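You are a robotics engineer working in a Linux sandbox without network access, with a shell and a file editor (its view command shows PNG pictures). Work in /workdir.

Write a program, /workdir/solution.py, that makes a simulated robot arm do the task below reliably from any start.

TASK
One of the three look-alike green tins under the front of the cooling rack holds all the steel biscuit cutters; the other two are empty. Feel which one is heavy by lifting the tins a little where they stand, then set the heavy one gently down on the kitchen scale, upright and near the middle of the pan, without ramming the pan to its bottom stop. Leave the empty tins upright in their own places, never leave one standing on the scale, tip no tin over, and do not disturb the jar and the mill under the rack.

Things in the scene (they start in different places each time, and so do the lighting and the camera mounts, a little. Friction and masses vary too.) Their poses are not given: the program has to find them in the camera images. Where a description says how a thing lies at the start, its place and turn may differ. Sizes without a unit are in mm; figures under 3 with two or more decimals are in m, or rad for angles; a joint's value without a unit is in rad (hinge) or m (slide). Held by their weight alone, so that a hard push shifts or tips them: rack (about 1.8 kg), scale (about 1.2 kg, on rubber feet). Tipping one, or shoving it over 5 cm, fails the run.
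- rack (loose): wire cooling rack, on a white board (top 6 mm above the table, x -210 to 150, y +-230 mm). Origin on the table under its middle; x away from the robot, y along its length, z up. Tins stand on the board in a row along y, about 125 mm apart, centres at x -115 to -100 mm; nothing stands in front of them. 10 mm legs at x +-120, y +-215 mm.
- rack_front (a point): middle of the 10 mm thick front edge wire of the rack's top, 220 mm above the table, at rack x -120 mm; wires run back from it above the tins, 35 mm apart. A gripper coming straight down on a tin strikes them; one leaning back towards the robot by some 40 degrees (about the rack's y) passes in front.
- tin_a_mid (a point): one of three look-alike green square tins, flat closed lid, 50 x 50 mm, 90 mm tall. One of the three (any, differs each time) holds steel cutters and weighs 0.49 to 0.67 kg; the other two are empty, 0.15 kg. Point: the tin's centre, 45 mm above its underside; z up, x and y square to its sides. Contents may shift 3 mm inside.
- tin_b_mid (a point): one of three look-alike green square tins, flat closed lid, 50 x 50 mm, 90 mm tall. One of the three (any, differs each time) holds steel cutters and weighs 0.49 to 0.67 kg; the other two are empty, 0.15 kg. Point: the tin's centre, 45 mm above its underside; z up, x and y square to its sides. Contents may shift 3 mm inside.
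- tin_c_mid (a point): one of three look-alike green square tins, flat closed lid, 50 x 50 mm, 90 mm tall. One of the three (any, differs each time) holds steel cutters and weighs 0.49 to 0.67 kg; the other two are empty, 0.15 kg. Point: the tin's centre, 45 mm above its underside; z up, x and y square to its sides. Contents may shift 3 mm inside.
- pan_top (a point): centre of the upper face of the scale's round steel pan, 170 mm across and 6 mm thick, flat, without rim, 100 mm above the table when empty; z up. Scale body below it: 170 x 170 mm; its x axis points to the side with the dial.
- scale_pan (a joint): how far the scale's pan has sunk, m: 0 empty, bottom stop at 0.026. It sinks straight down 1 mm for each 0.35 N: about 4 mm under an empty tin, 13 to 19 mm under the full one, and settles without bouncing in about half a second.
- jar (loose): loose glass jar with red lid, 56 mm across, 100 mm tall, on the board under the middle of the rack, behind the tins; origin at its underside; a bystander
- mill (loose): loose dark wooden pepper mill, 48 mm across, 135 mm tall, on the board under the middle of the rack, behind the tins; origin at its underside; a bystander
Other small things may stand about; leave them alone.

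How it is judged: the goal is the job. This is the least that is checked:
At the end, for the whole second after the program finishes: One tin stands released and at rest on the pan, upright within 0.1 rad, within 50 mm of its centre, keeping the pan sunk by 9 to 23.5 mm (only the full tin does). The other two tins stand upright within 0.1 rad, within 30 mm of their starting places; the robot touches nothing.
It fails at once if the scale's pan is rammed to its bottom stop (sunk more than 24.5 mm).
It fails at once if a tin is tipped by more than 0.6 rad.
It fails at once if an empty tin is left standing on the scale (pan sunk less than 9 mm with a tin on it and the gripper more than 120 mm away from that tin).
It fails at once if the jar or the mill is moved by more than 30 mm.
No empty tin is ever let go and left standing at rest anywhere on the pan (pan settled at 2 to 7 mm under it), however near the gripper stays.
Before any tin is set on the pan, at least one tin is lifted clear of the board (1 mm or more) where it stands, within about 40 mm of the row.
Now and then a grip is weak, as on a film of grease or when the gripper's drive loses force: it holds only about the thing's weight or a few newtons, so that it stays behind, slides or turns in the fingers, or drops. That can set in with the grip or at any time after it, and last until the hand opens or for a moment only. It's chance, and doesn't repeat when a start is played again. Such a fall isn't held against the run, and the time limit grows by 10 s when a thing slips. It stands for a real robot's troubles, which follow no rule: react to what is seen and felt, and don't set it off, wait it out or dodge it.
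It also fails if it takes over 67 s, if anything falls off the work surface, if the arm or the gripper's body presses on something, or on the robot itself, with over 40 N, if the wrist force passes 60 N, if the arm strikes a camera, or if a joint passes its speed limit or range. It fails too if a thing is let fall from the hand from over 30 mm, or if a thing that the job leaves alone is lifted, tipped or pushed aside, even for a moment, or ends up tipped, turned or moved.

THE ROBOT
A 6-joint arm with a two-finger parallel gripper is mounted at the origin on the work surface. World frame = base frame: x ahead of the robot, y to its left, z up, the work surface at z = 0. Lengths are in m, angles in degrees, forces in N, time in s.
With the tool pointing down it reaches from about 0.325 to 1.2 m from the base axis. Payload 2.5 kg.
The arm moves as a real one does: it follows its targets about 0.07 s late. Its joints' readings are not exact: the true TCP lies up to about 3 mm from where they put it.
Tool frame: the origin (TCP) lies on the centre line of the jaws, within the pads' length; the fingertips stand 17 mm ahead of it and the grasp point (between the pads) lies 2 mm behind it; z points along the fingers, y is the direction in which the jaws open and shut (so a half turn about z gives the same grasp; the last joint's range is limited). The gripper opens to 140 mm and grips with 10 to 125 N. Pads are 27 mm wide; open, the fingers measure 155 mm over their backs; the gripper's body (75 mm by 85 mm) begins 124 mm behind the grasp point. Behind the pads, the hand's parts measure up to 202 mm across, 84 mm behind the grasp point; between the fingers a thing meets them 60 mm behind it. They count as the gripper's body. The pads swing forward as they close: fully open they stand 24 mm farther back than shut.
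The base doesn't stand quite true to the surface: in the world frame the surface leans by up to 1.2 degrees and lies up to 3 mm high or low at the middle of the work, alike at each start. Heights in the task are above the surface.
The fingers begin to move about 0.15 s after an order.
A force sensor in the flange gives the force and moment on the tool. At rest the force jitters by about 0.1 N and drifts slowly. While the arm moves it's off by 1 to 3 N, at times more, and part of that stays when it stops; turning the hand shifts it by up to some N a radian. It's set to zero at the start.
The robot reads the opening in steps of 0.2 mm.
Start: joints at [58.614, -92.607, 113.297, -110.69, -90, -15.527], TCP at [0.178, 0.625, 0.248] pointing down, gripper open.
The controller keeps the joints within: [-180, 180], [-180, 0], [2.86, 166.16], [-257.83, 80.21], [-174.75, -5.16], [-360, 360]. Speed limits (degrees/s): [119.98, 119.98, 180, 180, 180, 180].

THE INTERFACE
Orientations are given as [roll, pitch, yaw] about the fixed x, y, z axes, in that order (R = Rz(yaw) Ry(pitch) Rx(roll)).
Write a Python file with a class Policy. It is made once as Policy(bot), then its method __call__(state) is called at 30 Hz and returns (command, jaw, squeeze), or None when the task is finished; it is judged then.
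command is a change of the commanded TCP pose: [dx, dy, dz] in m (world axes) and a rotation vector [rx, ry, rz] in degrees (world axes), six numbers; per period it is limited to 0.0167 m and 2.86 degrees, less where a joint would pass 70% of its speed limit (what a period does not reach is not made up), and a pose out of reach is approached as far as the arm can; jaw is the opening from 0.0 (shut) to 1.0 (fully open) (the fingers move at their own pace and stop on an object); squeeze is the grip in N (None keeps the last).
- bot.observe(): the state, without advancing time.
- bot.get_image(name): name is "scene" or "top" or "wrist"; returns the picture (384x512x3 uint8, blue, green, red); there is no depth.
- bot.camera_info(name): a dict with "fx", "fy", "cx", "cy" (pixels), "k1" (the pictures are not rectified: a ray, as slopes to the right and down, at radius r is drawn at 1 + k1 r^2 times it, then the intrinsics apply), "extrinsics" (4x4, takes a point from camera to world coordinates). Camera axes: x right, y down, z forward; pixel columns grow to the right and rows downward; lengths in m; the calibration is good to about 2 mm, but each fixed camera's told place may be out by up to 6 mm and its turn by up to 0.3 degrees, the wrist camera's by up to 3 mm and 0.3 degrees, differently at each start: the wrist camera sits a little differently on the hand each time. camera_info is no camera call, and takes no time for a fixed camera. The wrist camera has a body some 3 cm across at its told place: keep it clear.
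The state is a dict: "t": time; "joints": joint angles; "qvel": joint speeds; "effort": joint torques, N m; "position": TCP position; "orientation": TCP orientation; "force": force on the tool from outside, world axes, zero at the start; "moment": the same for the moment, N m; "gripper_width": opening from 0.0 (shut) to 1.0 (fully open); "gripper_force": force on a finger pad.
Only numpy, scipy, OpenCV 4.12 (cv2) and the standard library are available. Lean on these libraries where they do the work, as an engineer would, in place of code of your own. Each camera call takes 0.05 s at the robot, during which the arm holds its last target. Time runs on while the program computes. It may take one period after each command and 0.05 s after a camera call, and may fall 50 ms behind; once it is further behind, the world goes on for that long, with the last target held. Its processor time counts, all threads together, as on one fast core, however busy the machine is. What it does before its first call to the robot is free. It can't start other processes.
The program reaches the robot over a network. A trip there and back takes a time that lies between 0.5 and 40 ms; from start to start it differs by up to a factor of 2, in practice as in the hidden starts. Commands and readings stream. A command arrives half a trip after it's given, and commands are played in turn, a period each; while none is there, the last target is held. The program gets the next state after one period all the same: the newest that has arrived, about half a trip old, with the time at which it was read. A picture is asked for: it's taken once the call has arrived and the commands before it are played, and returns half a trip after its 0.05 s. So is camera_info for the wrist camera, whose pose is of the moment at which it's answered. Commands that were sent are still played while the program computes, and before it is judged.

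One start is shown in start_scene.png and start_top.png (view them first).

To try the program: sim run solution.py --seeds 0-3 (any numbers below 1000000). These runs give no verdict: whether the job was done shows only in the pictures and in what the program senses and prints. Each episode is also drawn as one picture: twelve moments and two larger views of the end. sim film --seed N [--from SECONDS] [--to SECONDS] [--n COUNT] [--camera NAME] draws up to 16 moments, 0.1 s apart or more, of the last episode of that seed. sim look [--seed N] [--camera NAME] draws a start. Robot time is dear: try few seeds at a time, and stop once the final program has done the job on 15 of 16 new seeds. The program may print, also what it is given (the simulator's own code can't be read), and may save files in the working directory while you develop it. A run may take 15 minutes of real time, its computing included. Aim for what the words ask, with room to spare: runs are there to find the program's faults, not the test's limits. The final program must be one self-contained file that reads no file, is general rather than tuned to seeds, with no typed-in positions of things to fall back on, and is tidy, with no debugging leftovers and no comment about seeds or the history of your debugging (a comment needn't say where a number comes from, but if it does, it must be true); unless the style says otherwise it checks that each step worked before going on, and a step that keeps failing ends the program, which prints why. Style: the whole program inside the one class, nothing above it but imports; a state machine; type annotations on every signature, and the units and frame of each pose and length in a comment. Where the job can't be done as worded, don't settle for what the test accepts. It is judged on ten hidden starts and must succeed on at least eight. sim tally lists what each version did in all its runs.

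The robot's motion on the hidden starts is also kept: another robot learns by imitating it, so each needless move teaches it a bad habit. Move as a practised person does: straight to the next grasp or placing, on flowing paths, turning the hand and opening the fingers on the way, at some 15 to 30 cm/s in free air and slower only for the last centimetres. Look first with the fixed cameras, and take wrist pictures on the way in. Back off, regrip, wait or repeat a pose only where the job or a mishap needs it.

View /workdir/start_scene.png

View /workdir/start_top.png

```bash
cd /workdir; ls -la; sim --help; sim run --help; sim look --help; sim film --help; nproc; python3 -c "import cv2,scipy;print(cv2.__version__,scipy.__version__)"
```

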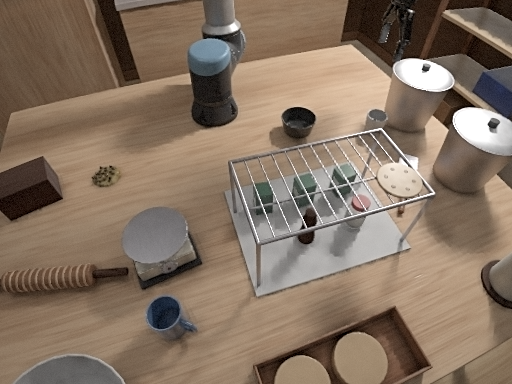

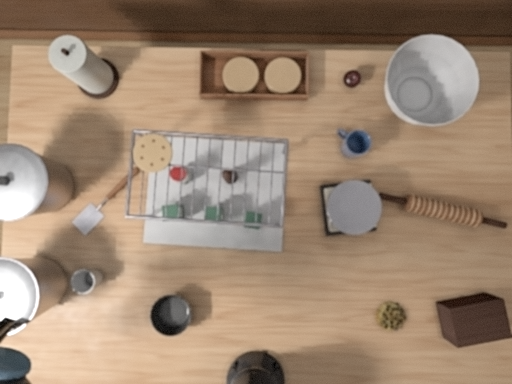

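```text
total 556
drwxr-xr-x  3 agent agent   4096 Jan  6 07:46 .
drwxr-xr-x 23 root  root    4096 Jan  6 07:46 ..
drwxr-xr-x  2 agent agent   4096 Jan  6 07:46 pics
-rw-r--r--  1 agent agent 301742 Jan  1  1970 start_scene.png
-rw-r--r--  1 agent agent 251455 Jan  1  1970 start_top.png
usage: sim [-h] {run,look,film,tally} ...

positional arguments:
  {run,look,film,tally}

options:
  -h, --help            show this help message and exit
usage: sim run [-h] [--seeds SEEDS] [--film] program

positional arguments:
  program

options:
  -h, --help     show this help message and exit
  --seeds SEEDS
  --film
usage: sim look [-h] [--seed SEED] [--camera CAMERA]

options:
  -h, --help       show this help message and exit
  --seed SEED
  --camera CAMERA
usage: sim film [-h] [--seed SEED] [--from START] [--to STOP] [--n N]
                [--camera CAMERA]

options:
  -h, --help       show this help message and exit
  --seed SEED
  --from START
  --to STOP
  --n N
  --camera CAMERA
4
4.12.0 1.16.1
```

```bash
cd /workdir; for s in 0 1 2 3; do sim look --seed $s; done; sim look --seed 0 --camera wrist; ls pics; python3 -c "import matplotlib, PIL; print('ok')"
```

```text
picture: /workdir/pics/look_1.png
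picture: /workdir/pics/look_2.png
picture: /workdir/pics/look_3.png
picture: /workdir/pics/look_4.png
picture: /workdir/pics/look_5.png
look_1.png
look_2.png
look_3.png
look_4.png
look_5.png
Traceback (most recent call last):
  File "<string>", line 1, in <module>
    import matplotlib, PIL; print('ok')
    ^^^^^^^^^^^^^^^^^^^^^^
ModuleNotFoundError: No module named 'matplotlib'
```

View /workdir/pics/look_1.png

View /workdir/pics/look_2.png

View /workdir/pics/look_5.png

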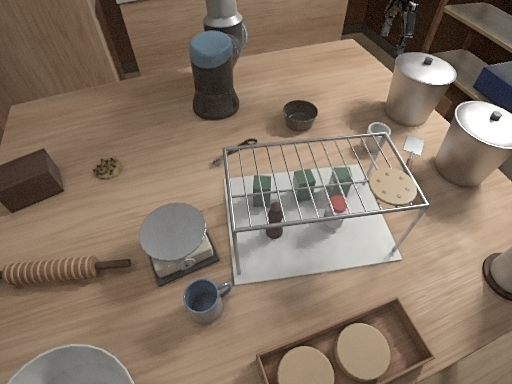

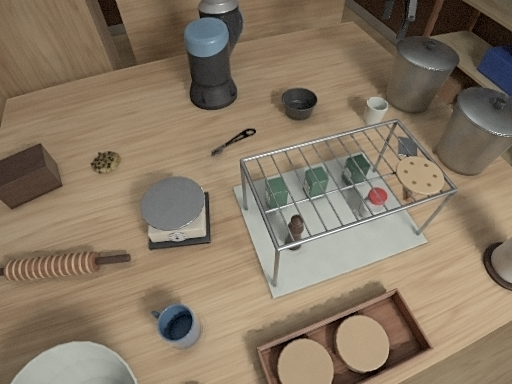

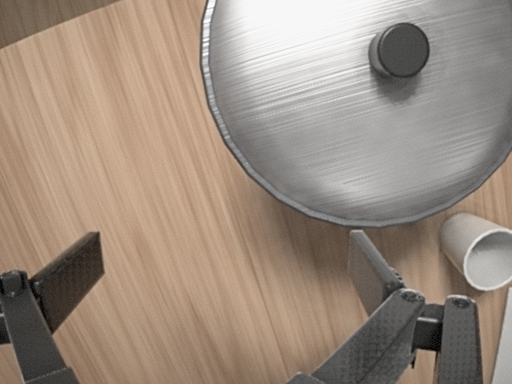

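```bash
cd /workdir; mkdir -p data; cat > probe.py <<'E'
import numpy as np, cv2, pickle, glob
class Policy:
    def __init__(s, bot):
        s.bot=bot
    def __call__(s, st):
        d={'state':st}
        for n in ('scene','top','wrist'):
            d[n]=s.bot.get_image(n); d[n+'_info']=s.bot.camera_info(n)
        k=len(glob.glob('/workdir/data/start_*.pkl'))
        pickle.dump(d,open(f'/workdir/data/start_{k:02d}.pkl','wb'))
        if k==0: print(st, d['scene_info'], d['top_info'], d['wrist_info'])
        return None
E
time sim run probe.py --seeds 0-0; ls data; sim tally
```

```text
seed 0: ran (1.55 s)
  peaks (forces smoothed over 0.04 s; joint_speed as a share of its limit): {'wrist_N': 0.05, 'joint_speed': 0.0}
  printed:
    {'t': 0.0, 'joints': array([  58.61352436,  -92.60718762,  113.29678411, -110.68969234,
            -90.00026469,  -15.52731623]), 'qvel': array([ 0.01178814, -0.01609128, -0.03299638, -0.01068996, -0.04626932,
           -0.00276054]), 'effort': array([ 6.28194061e-02, -4.15070973e+01, -4.44337607e+01, -4.26552714e+00,
           -4.20349128e-02,  1.34034806e-02]), 'position': array([0.17763979, 0.62526834, 0.24821252]), 'orientation': array([ 1.79999719e+02, -2.14895662e-05,  7.41408406e+01]), 'force': array([0., 0., 0.]), 'moment': array([-5.38505407e-05, -7.57694312e-04,  4.58337169e-04]), 'gripper_force': 0.0, 'gripper_width': 0.9996285714285713} {'fx': 307.1352688493226, 'fy': 307.1352688493226, 'cx': 258.46639553758916, 'cy': 194.74780843334625, 'k1': -0.07793991902579464, 'extrinsics': array([[ 0.34368703,  0.74243353, -0.57504059,  1.04405362],
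           [ 0.93885287, -0.25805748,  0.22795092, -0.21430479],
           [ 0.02084488, -0.61822228, -0.78572686,  0.76168419],
           [ 0.        ,  0.        ,  0.        ,  1.        ]])} {'fx': 389.79386157436153, 'fy': 389.79386157436153, 'cx': 264.88711495928885, 'cy': 190.96948456067062, 'k1': 0.006115228185622694, 'extrinsics': array([[ 0.0110958 , -0.99766456,  0.06739664,  0.51991973],
           [-0.99977969, -0.00986782,  0.0185258 , -0.05034161],
           [-0.01781748, -0.06758735, -0.99755425,  1.29868057],
           [ 0.        ,  0.        ,  0.        ,  1.        ]])} {'fx': 382.64586091823907, 'fy': 382.64586091823907, 'cx': 262.44789887843234, 'cy': 194.26474843332701, 'k1': -0.12744782611646957, 'extrinsics': array([[ 9.61991454e-01, -2.64585131e-01, -6.75807036e-02,
             2.22435275e-01],
           [-2.73079546e-01, -9.32128296e-01, -2.37832717e-01,
             7.00486416e-01],
           [-6.68856070e-05,  2.47247949e-01, -9.68952242e-01,
             4.54060690e-01],
           [ 0.00000000e+00,  0.00000000e+00,  0.00000000e+00,
             1.00000000e+00]])}
1 run
start_00.pkl
version 1, probe.py: 1 runs, on seeds 0; peak wrist force 0 N, highest fall 0 mm, largest shift of a thing to be left alone 0 mm
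The program as it stands hasn't run.

real	0m2.639s
user	0m0.028s
sys	0m0.000s
```

```bash
cd /workdir; sim run probe.py --seeds 1-15 | grep -c ran; cat > mont.py <<'E'
import pickle,glob,cv2,numpy as np
D=[pickle.load(open(f,'rb')) for f in sorted(glob.glob('data/start_*.pkl'))]
for n in ('top','scene'):
    ims=[d[n] for d in D]
    cv2.imwrite(f'pics/m_{n}.png',np.vstack([np.hstack(ims[i*4:i*4+4]) for i in range(4)]))
for d in D: print(d['top_info']['extrinsics'][:3,3].round(3), d['scene_info']['extrinsics'][:3,3].round(3), d['state']['position'].round(3), round(d['top_info']['fx']), d['top_info']['k1'])
E
python3 mont.py
```

View /workdir/pics/m_top.png

View /workdir/pics/m_scene.png

```text
15
[ 0.52  -0.05   1.299] [ 1.044 -0.214  0.762] [0.178 0.625 0.248] 390 0.006115228185622694
[ 0.519 -0.029  1.281] [ 1.028 -0.194  0.762] [0.178 0.625 0.248] 390 0.006115228185622694
[ 0.517 -0.058  1.282] [ 1.017 -0.188  0.757] [0.178 0.625 0.248] 390 0.006115228185622694
[ 0.546 -0.062  1.314] [ 1.034 -0.188  0.757] [0.178 0.625 0.248] 390 0.006115228185622694
[ 0.536 -0.059  1.304] [ 1.057 -0.197  0.751] [0.178 0.625 0.248] 390 0.006115228185622694
[ 0.523 -0.051  1.312] [ 1.056 -0.193  0.759] [0.178 0.625 0.248] 390 0.006115228185622694
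[ 0.504 -0.05   1.289] [ 1.019 -0.207  0.737] [0.178 0.625 0.248] 390 0.006115228185622694
[ 0.515 -0.045  1.279] [ 1.046 -0.186  0.767] [0.178 0.625 0.248] 390 0.006115228185622694
[ 0.519 -0.036  1.315] [ 1.043 -0.175  0.756] [0.178 0.625 0.248] 390 0.006115228185622694
[ 0.516 -0.057  1.301] [ 1.055 -0.201  0.739] [0.178 0.625 0.248] 390 0.006115228185622694
[ 0.534 -0.055  1.297] [ 1.015 -0.194  0.765] [0.178 0.625 0.248] 390 0.006115228185622694
[ 0.531 -0.049  1.315] [ 1.026 -0.199  0.77 ] [0.178 0.625 0.248] 390 0.006115228185622694
[ 0.528 -0.036  1.286] [ 1.056 -0.184  0.742] [0.178 0.625 0.248] 390 0.006115228185622694
[ 0.543 -0.04   1.31 ] [ 1.016 -0.182  0.739] [0.178 0.625 0.248] 390 0.006115228185622694
[ 0.548 -0.035  1.29 ] [ 1.018 -0.176  0.775] [0.178 0.625 0.248] 390 0.006115228185622694
[ 0.549 -0.062  1.308] [ 1.026 -0.203  0.732] [0.178 0.625 0.248] 390 0.006115228185622694
```

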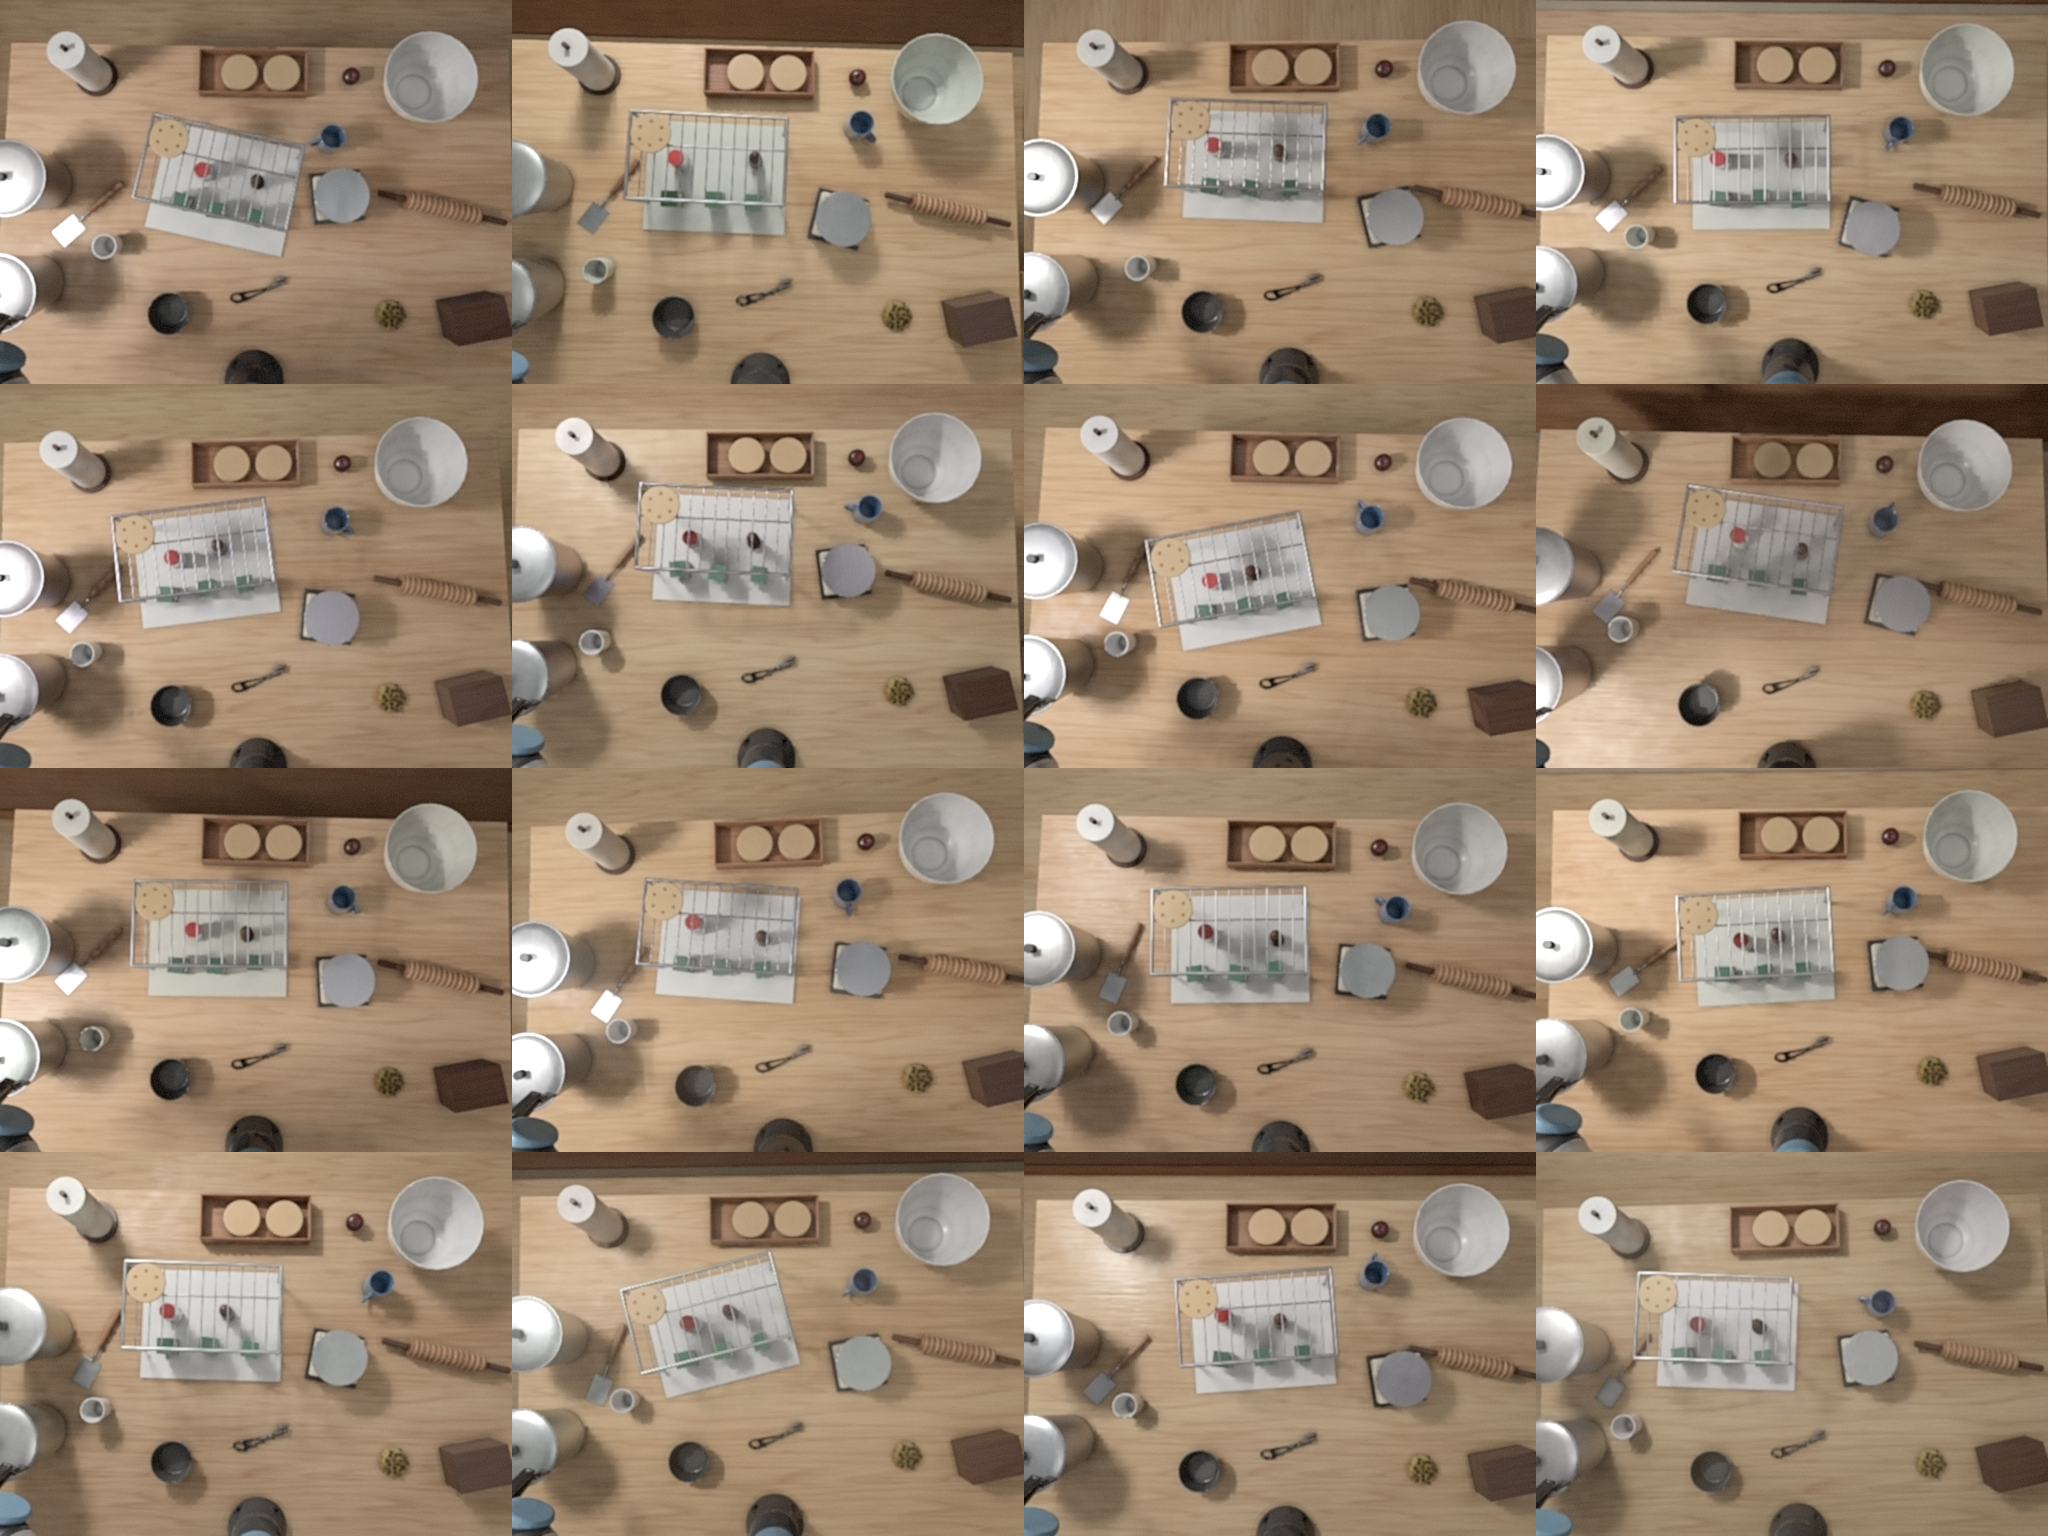

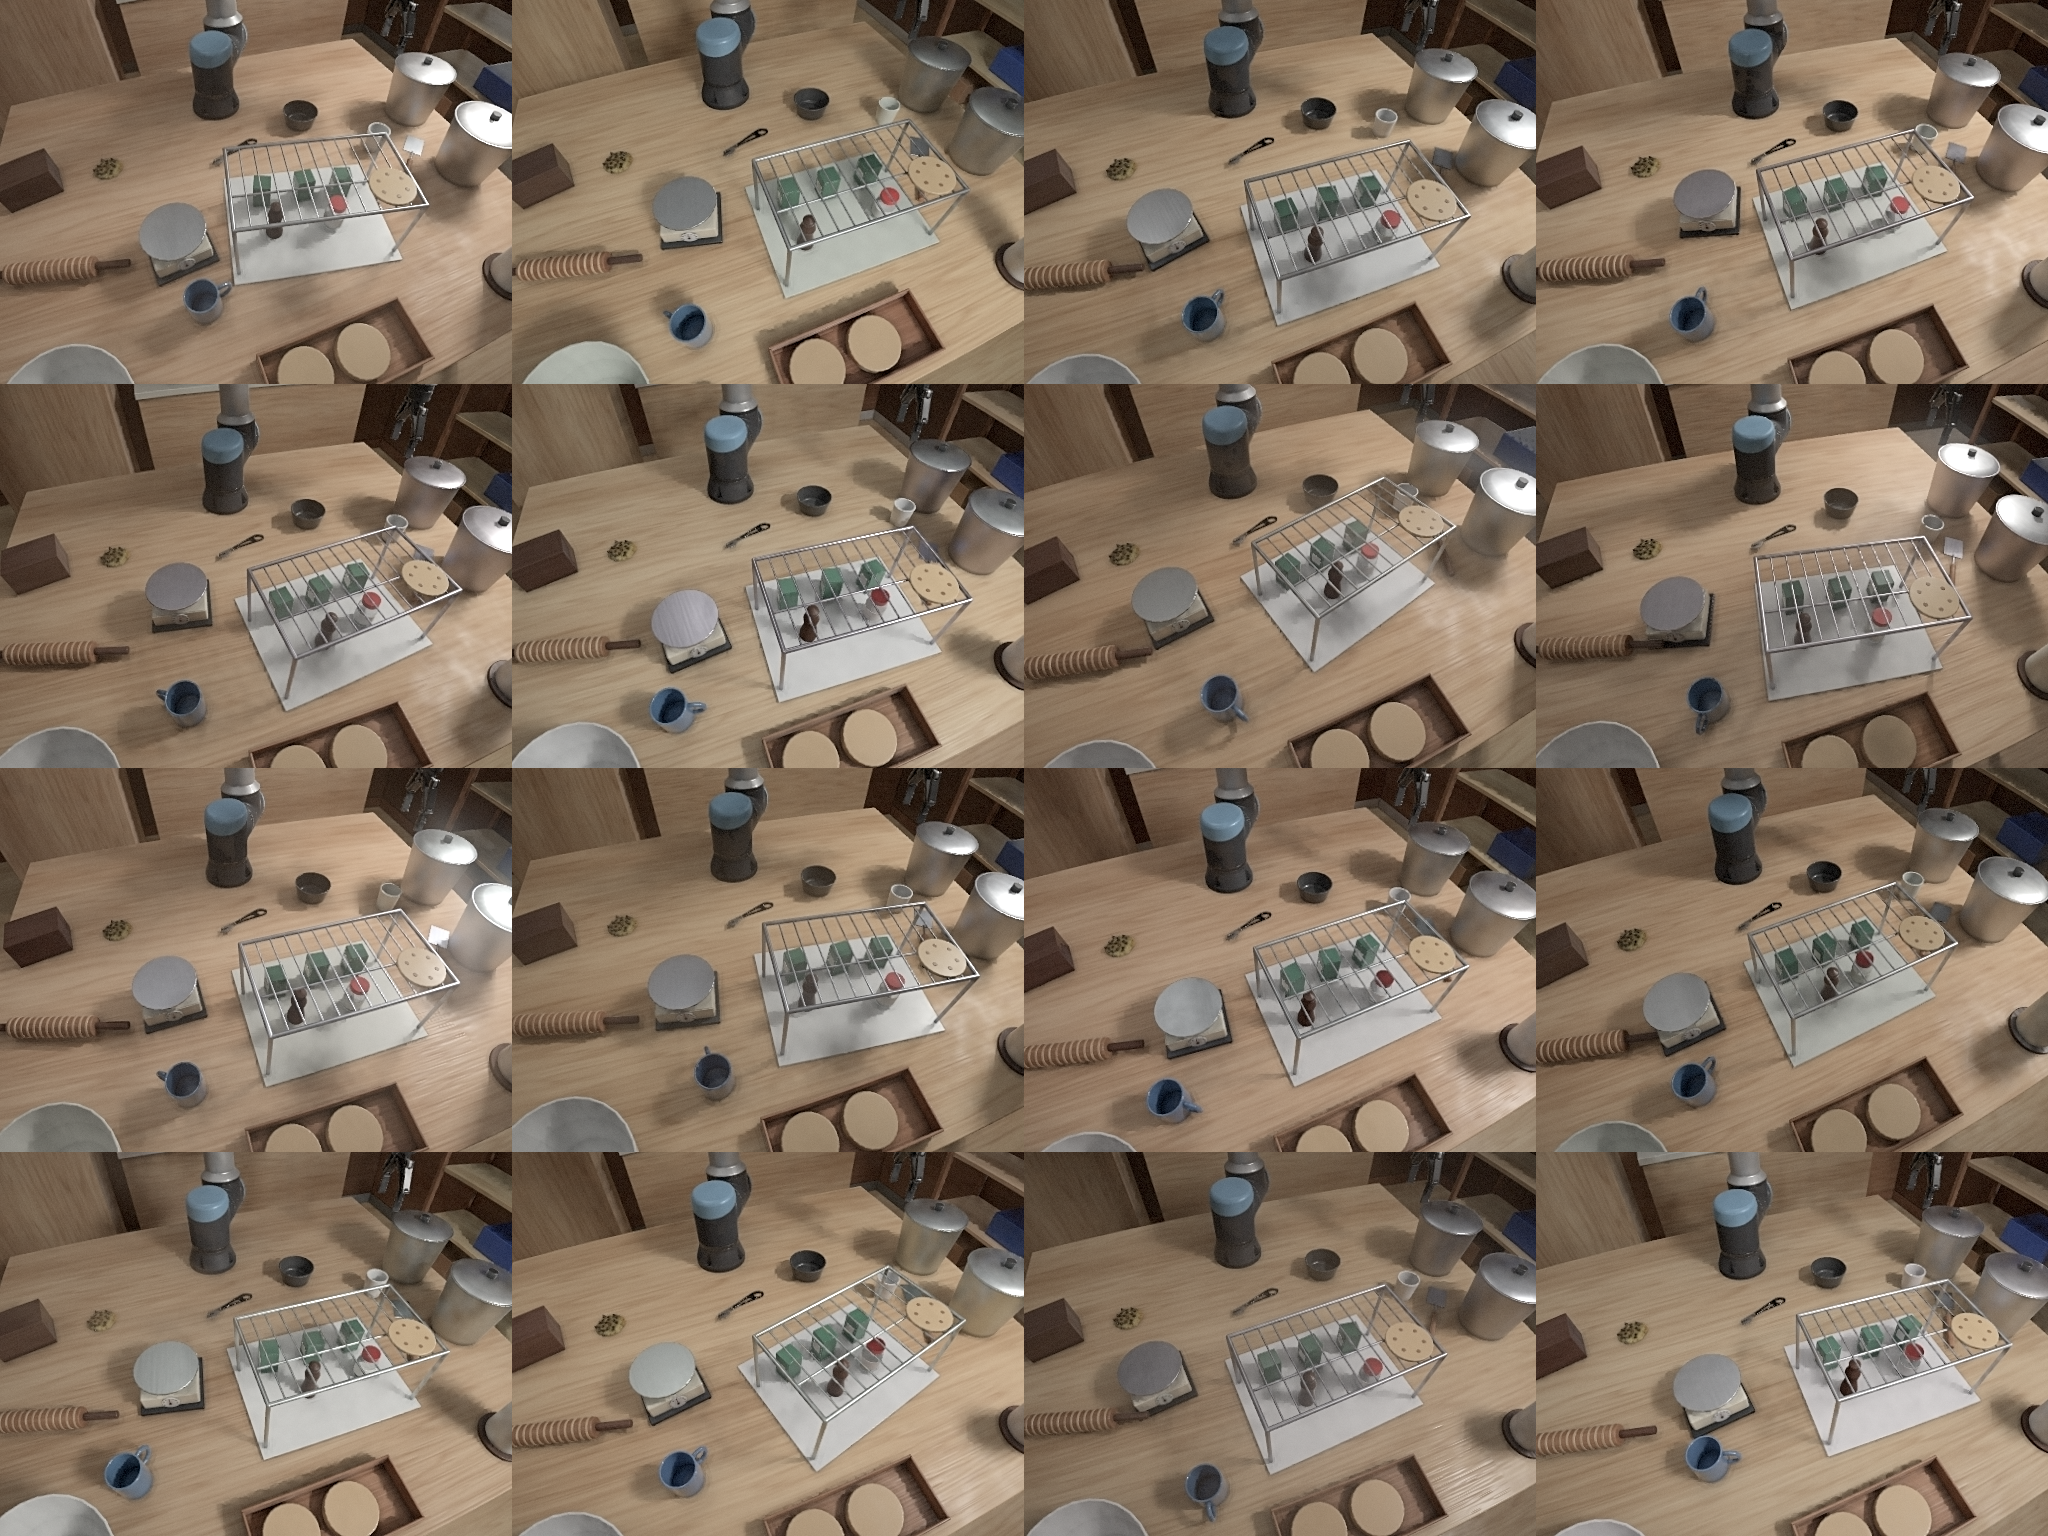

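```bash
cd /workdir; cat > z.py <<'E'
import pickle,glob,cv2,numpy as np
D=[pickle.load(open(f,'rb')) for f in sorted(glob.glob('data/start_*.pkl'))]
rows=[]
for i in (0,6,14):
    d=D[i]
    rows.append(np.hstack([cv2.resize(d['top'][120:270,120:420],None,fx=3.4,fy=3.4,interpolation=cv2.INTER_CUBIC),cv2.resize(d['scene'][130:280,90:390],None,fx=3.4,fy=3.4,interpolation=cv2.INTER_CUBIC)]))
cv2.imwrite('pics/z.png',np.vstack(rows))
from scipy.spatial.transform import Rotation as R
for d in D[:5]:
    s=d['state'];Rt=R.from_euler('xyz',s['orientation'],degrees=True).as_matrix();E=d['wrist_info']['extrinsics']
    print((Rt.T@(E[:3,3]-s['position'])).round(4), (Rt.T@E[:3,:3]).round(3).tolist())
E
python3 z.py
```

View /workdir/pics/z.png

```text
[ 0.0846  0.0225 -0.2058] [[0.0, -0.969, -0.247], [1.0, 0.0, -0.0], [0.0, -0.247, 0.969]]
[ 0.0846  0.0225 -0.2058] [[0.0, -0.969, -0.247], [1.0, 0.0, -0.0], [0.0, -0.247, 0.969]]
[ 0.0846  0.0225 -0.2058] [[0.0, -0.969, -0.247], [1.0, 0.0, -0.0], [0.0, -0.247, 0.969]]
[ 0.0846  0.0225 -0.2058] [[0.0, -0.969, -0.247], [1.0, 0.0, -0.0], [0.0, -0.247, 0.969]]
[ 0.0846  0.0225 -0.2058] [[0.0, -0.969, -0.247], [1.0, 0.0, -0.0], [0.0, -0.247, 0.969]]
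```

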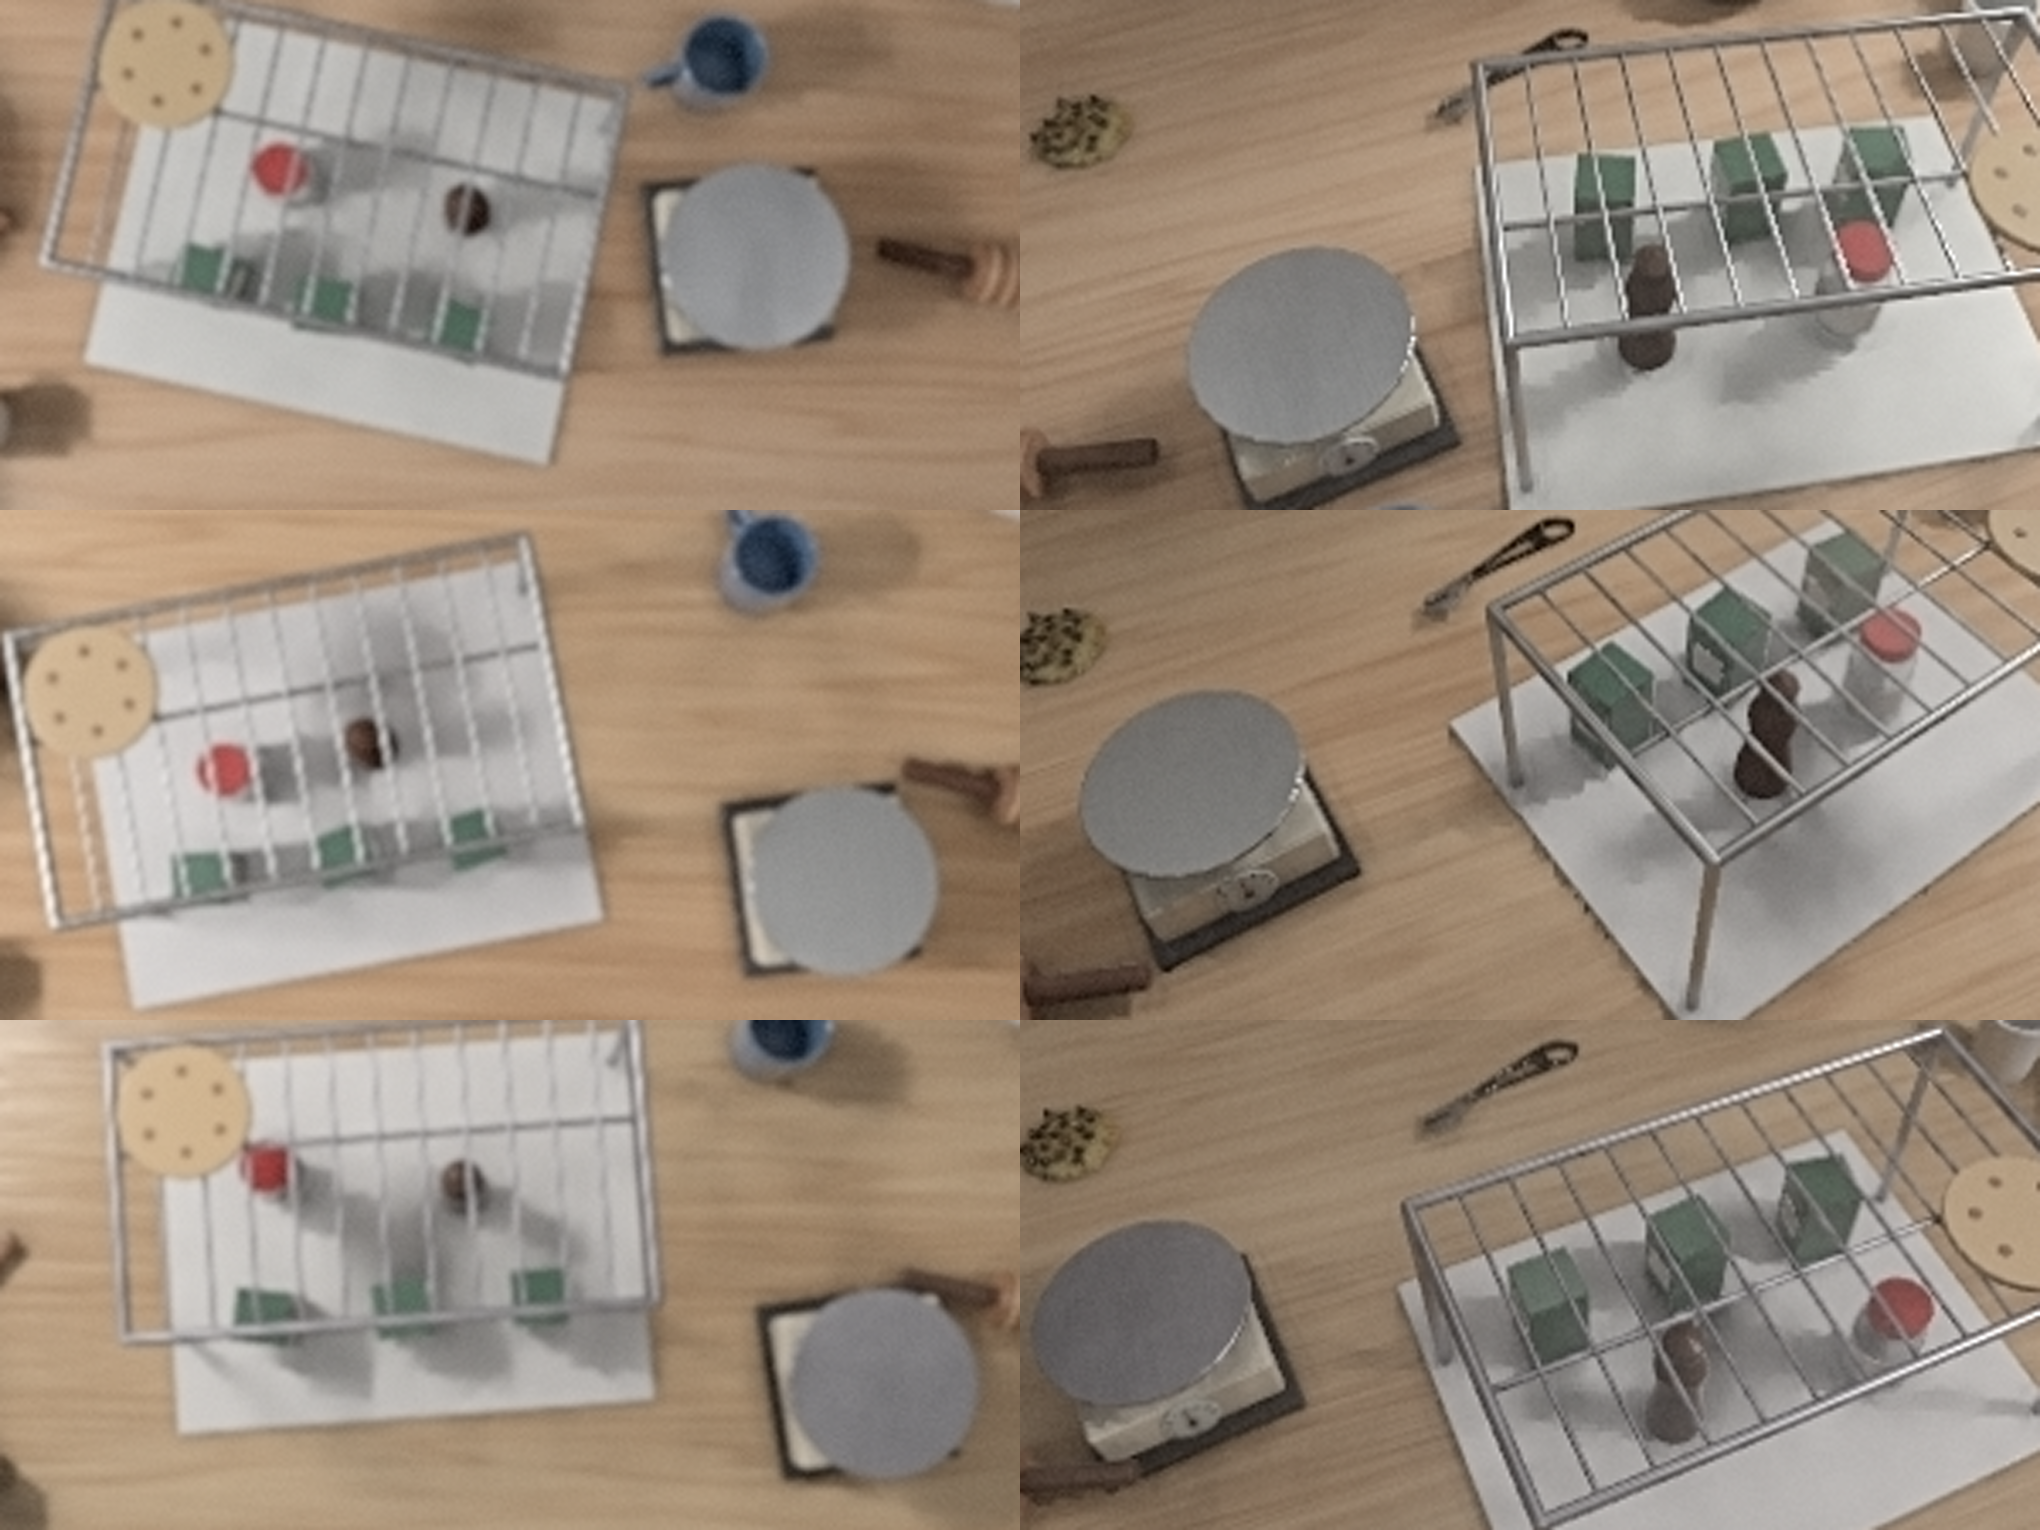

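```bash
cd /workdir; cat > per.py <<'E'
import pickle,glob,cv2,numpy as np,time
from scipy import ndimage as ndi
from scipy.optimize import least_squares
D=[pickle.load(open(f,'rb')) for f in sorted(glob.glob('data/start_*.pkl'))]
def proj(c,P):
    E=c['extrinsics'];q=(P-E[:3,3])@E[:3,:3];s=q[...,:2]/q[...,2:]
    s=s*(1+c['k1']*(s*s).sum(-1,keepdims=True))
    return s*[c['fx'],c['fy']]+[c['cx'],c['cy']]
def green(im):
    b,g,r=cv2.split(cv2.GaussianBlur(im.astype(np.float32),(0,0),0.7))
    return np.clip((np.minimum(g-r,3*(g-b))/(g+r+20)-0.03)/0.08,0,1)
def plan(c,im,z,G):
    uv=proj(c,np.dstack([G[0],G[1],np.full_like(G[0],z)])).astype(np.float32)
    return cv2.remap(im,uv,None,cv2.INTER_LINEAR)
if __name__=='__main__':
  G=np.meshgrid(np.arange(.25,.95,.004),np.arange(-.7,.7,.004),indexing='ij')
  out=[];o2=[]
  for d in D:
    t=time.time()
    gt,gs=green(d['top']),green(d['scene'])
    a=cv2.blur(plan(d['top_info'],gt,.096,G),(12,12))
    b=cv2.blur(plan(d['scene_info'],gs,.07,G),(12,12))
    s=a*b;res=[]
    for k in range(4):
        i=np.unravel_index(s.argmax(),s.shape);res.append((G[0][i],G[1][i],s[i]));cv2.circle(s,(int(i[1]),int(i[0])),20,0,-1)
    print(np.round(res,3).tolist(),round(time.time()-t,3))
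    out.append(np.hstack([gt[150:270,120:330],gs[130:250,200:410]]))
    im=cv2.GaussianBlur(d['top'],(0,0),1).astype(np.float32);b_,g_,r_=cv2.split(im)
    o2.append(np.clip(1-(r_-b_)/(r_+b_+1)*6,0,1)[100:300,280:480])
  cv2.imwrite('pics/z.png',255*np.vstack([np.hstack(out[i*4:i*4+4]) for i in range(4)]))
  cv2.imwrite('pics/z2.png',255*np.vstack([np.hstack(o2[i*8:i*8+8]) for i in range(2)]))
E
python3 per.py
```

View /workdir/pics/z.png

View /workdir/pics/z2.png

```text
[[0.514, 0.012, 0.086], [0.538, 0.136, 0.067], [0.562, 0.248, 0.055], [0.25, -0.7, 0.0]] 0.016
[[0.57, 0.04, 0.281], [0.574, 0.16, 0.256], [0.578, 0.292, 0.158], [0.25, -0.7, 0.0]] 0.015
[[0.598, 0.004, 0.137], [0.598, 0.128, 0.111], [0.606, 0.256, 0.056], [0.25, -0.7, 0.0]] 0.01
[[0.558, 0.112, 0.147], [0.554, -0.016, 0.139], [0.55, 0.236, 0.079], [0.25, -0.7, 0.0]] 0.01
[[0.59, 0.036, 0.058], [0.578, 0.16, 0.054], [0.562, 0.284, 0.035], [0.25, -0.7, 0.0]] 0.008
[[0.602, 0.156, 0.282], [0.598, 0.024, 0.274], [0.614, 0.28, 0.166], [0.25, -0.7, 0.0]] 0.013
[[0.522, 0.02, 0.066], [0.502, 0.14, 0.051], [0.474, 0.264, 0.001], [0.25, -0.7, 0.0]] 0.011
[[0.602, 0.104, 0.005], [0.578, -0.024, 0.004], [0.25, -0.7, 0.0], [0.25, -0.7, 0.0]] 0.009
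[[0.59, 0.012, 0.07], [0.574, 0.144, 0.063], [0.574, 0.264, 0.025], [0.25, -0.7, 0.0]] 0.01
[[0.582, 0.192, 0.032], [0.57, 0.052, 0.024], [0.594, 0.316, 0.014], [0.25, -0.7, 0.0]] 0.01
[[0.586, 0.04, 0.235], [0.57, 0.156, 0.232], [0.566, 0.284, 0.177], [0.25, -0.7, 0.0]] 0.009
[[0.542, -0.008, 0.176], [0.534, 0.112, 0.147], [0.526, 0.244, 0.135], [0.25, -0.7, 0.0]] 0.009
[[0.57, 0.036, 0.217], [0.582, 0.168, 0.144], [0.574, 0.3, 0.096], [0.25, -0.7, 0.0]] 0.011
[[0.574, 0.164, 0.181], [0.598, 0.04, 0.162], [0.546, 0.288, 0.096], [0.25, -0.7, 0.0]] 0.009
[[0.574, 0.08, 0.028], [0.558, 0.212, 0.014], [0.582, -0.044, 0.011], [0.25, -0.7, 0.0]] 0.01
[[0.578, 0.236, 0.116], [0.57, 0.1, 0.104], [0.582, 0.364, 0.078], [0.25, -0.7, 0.0]] 0.01
[ WARN:0@0.488] global loadsave.cpp:1063 imwrite_ Unsupported depth image for selected encoder is fallbacked to CV_8U.
```

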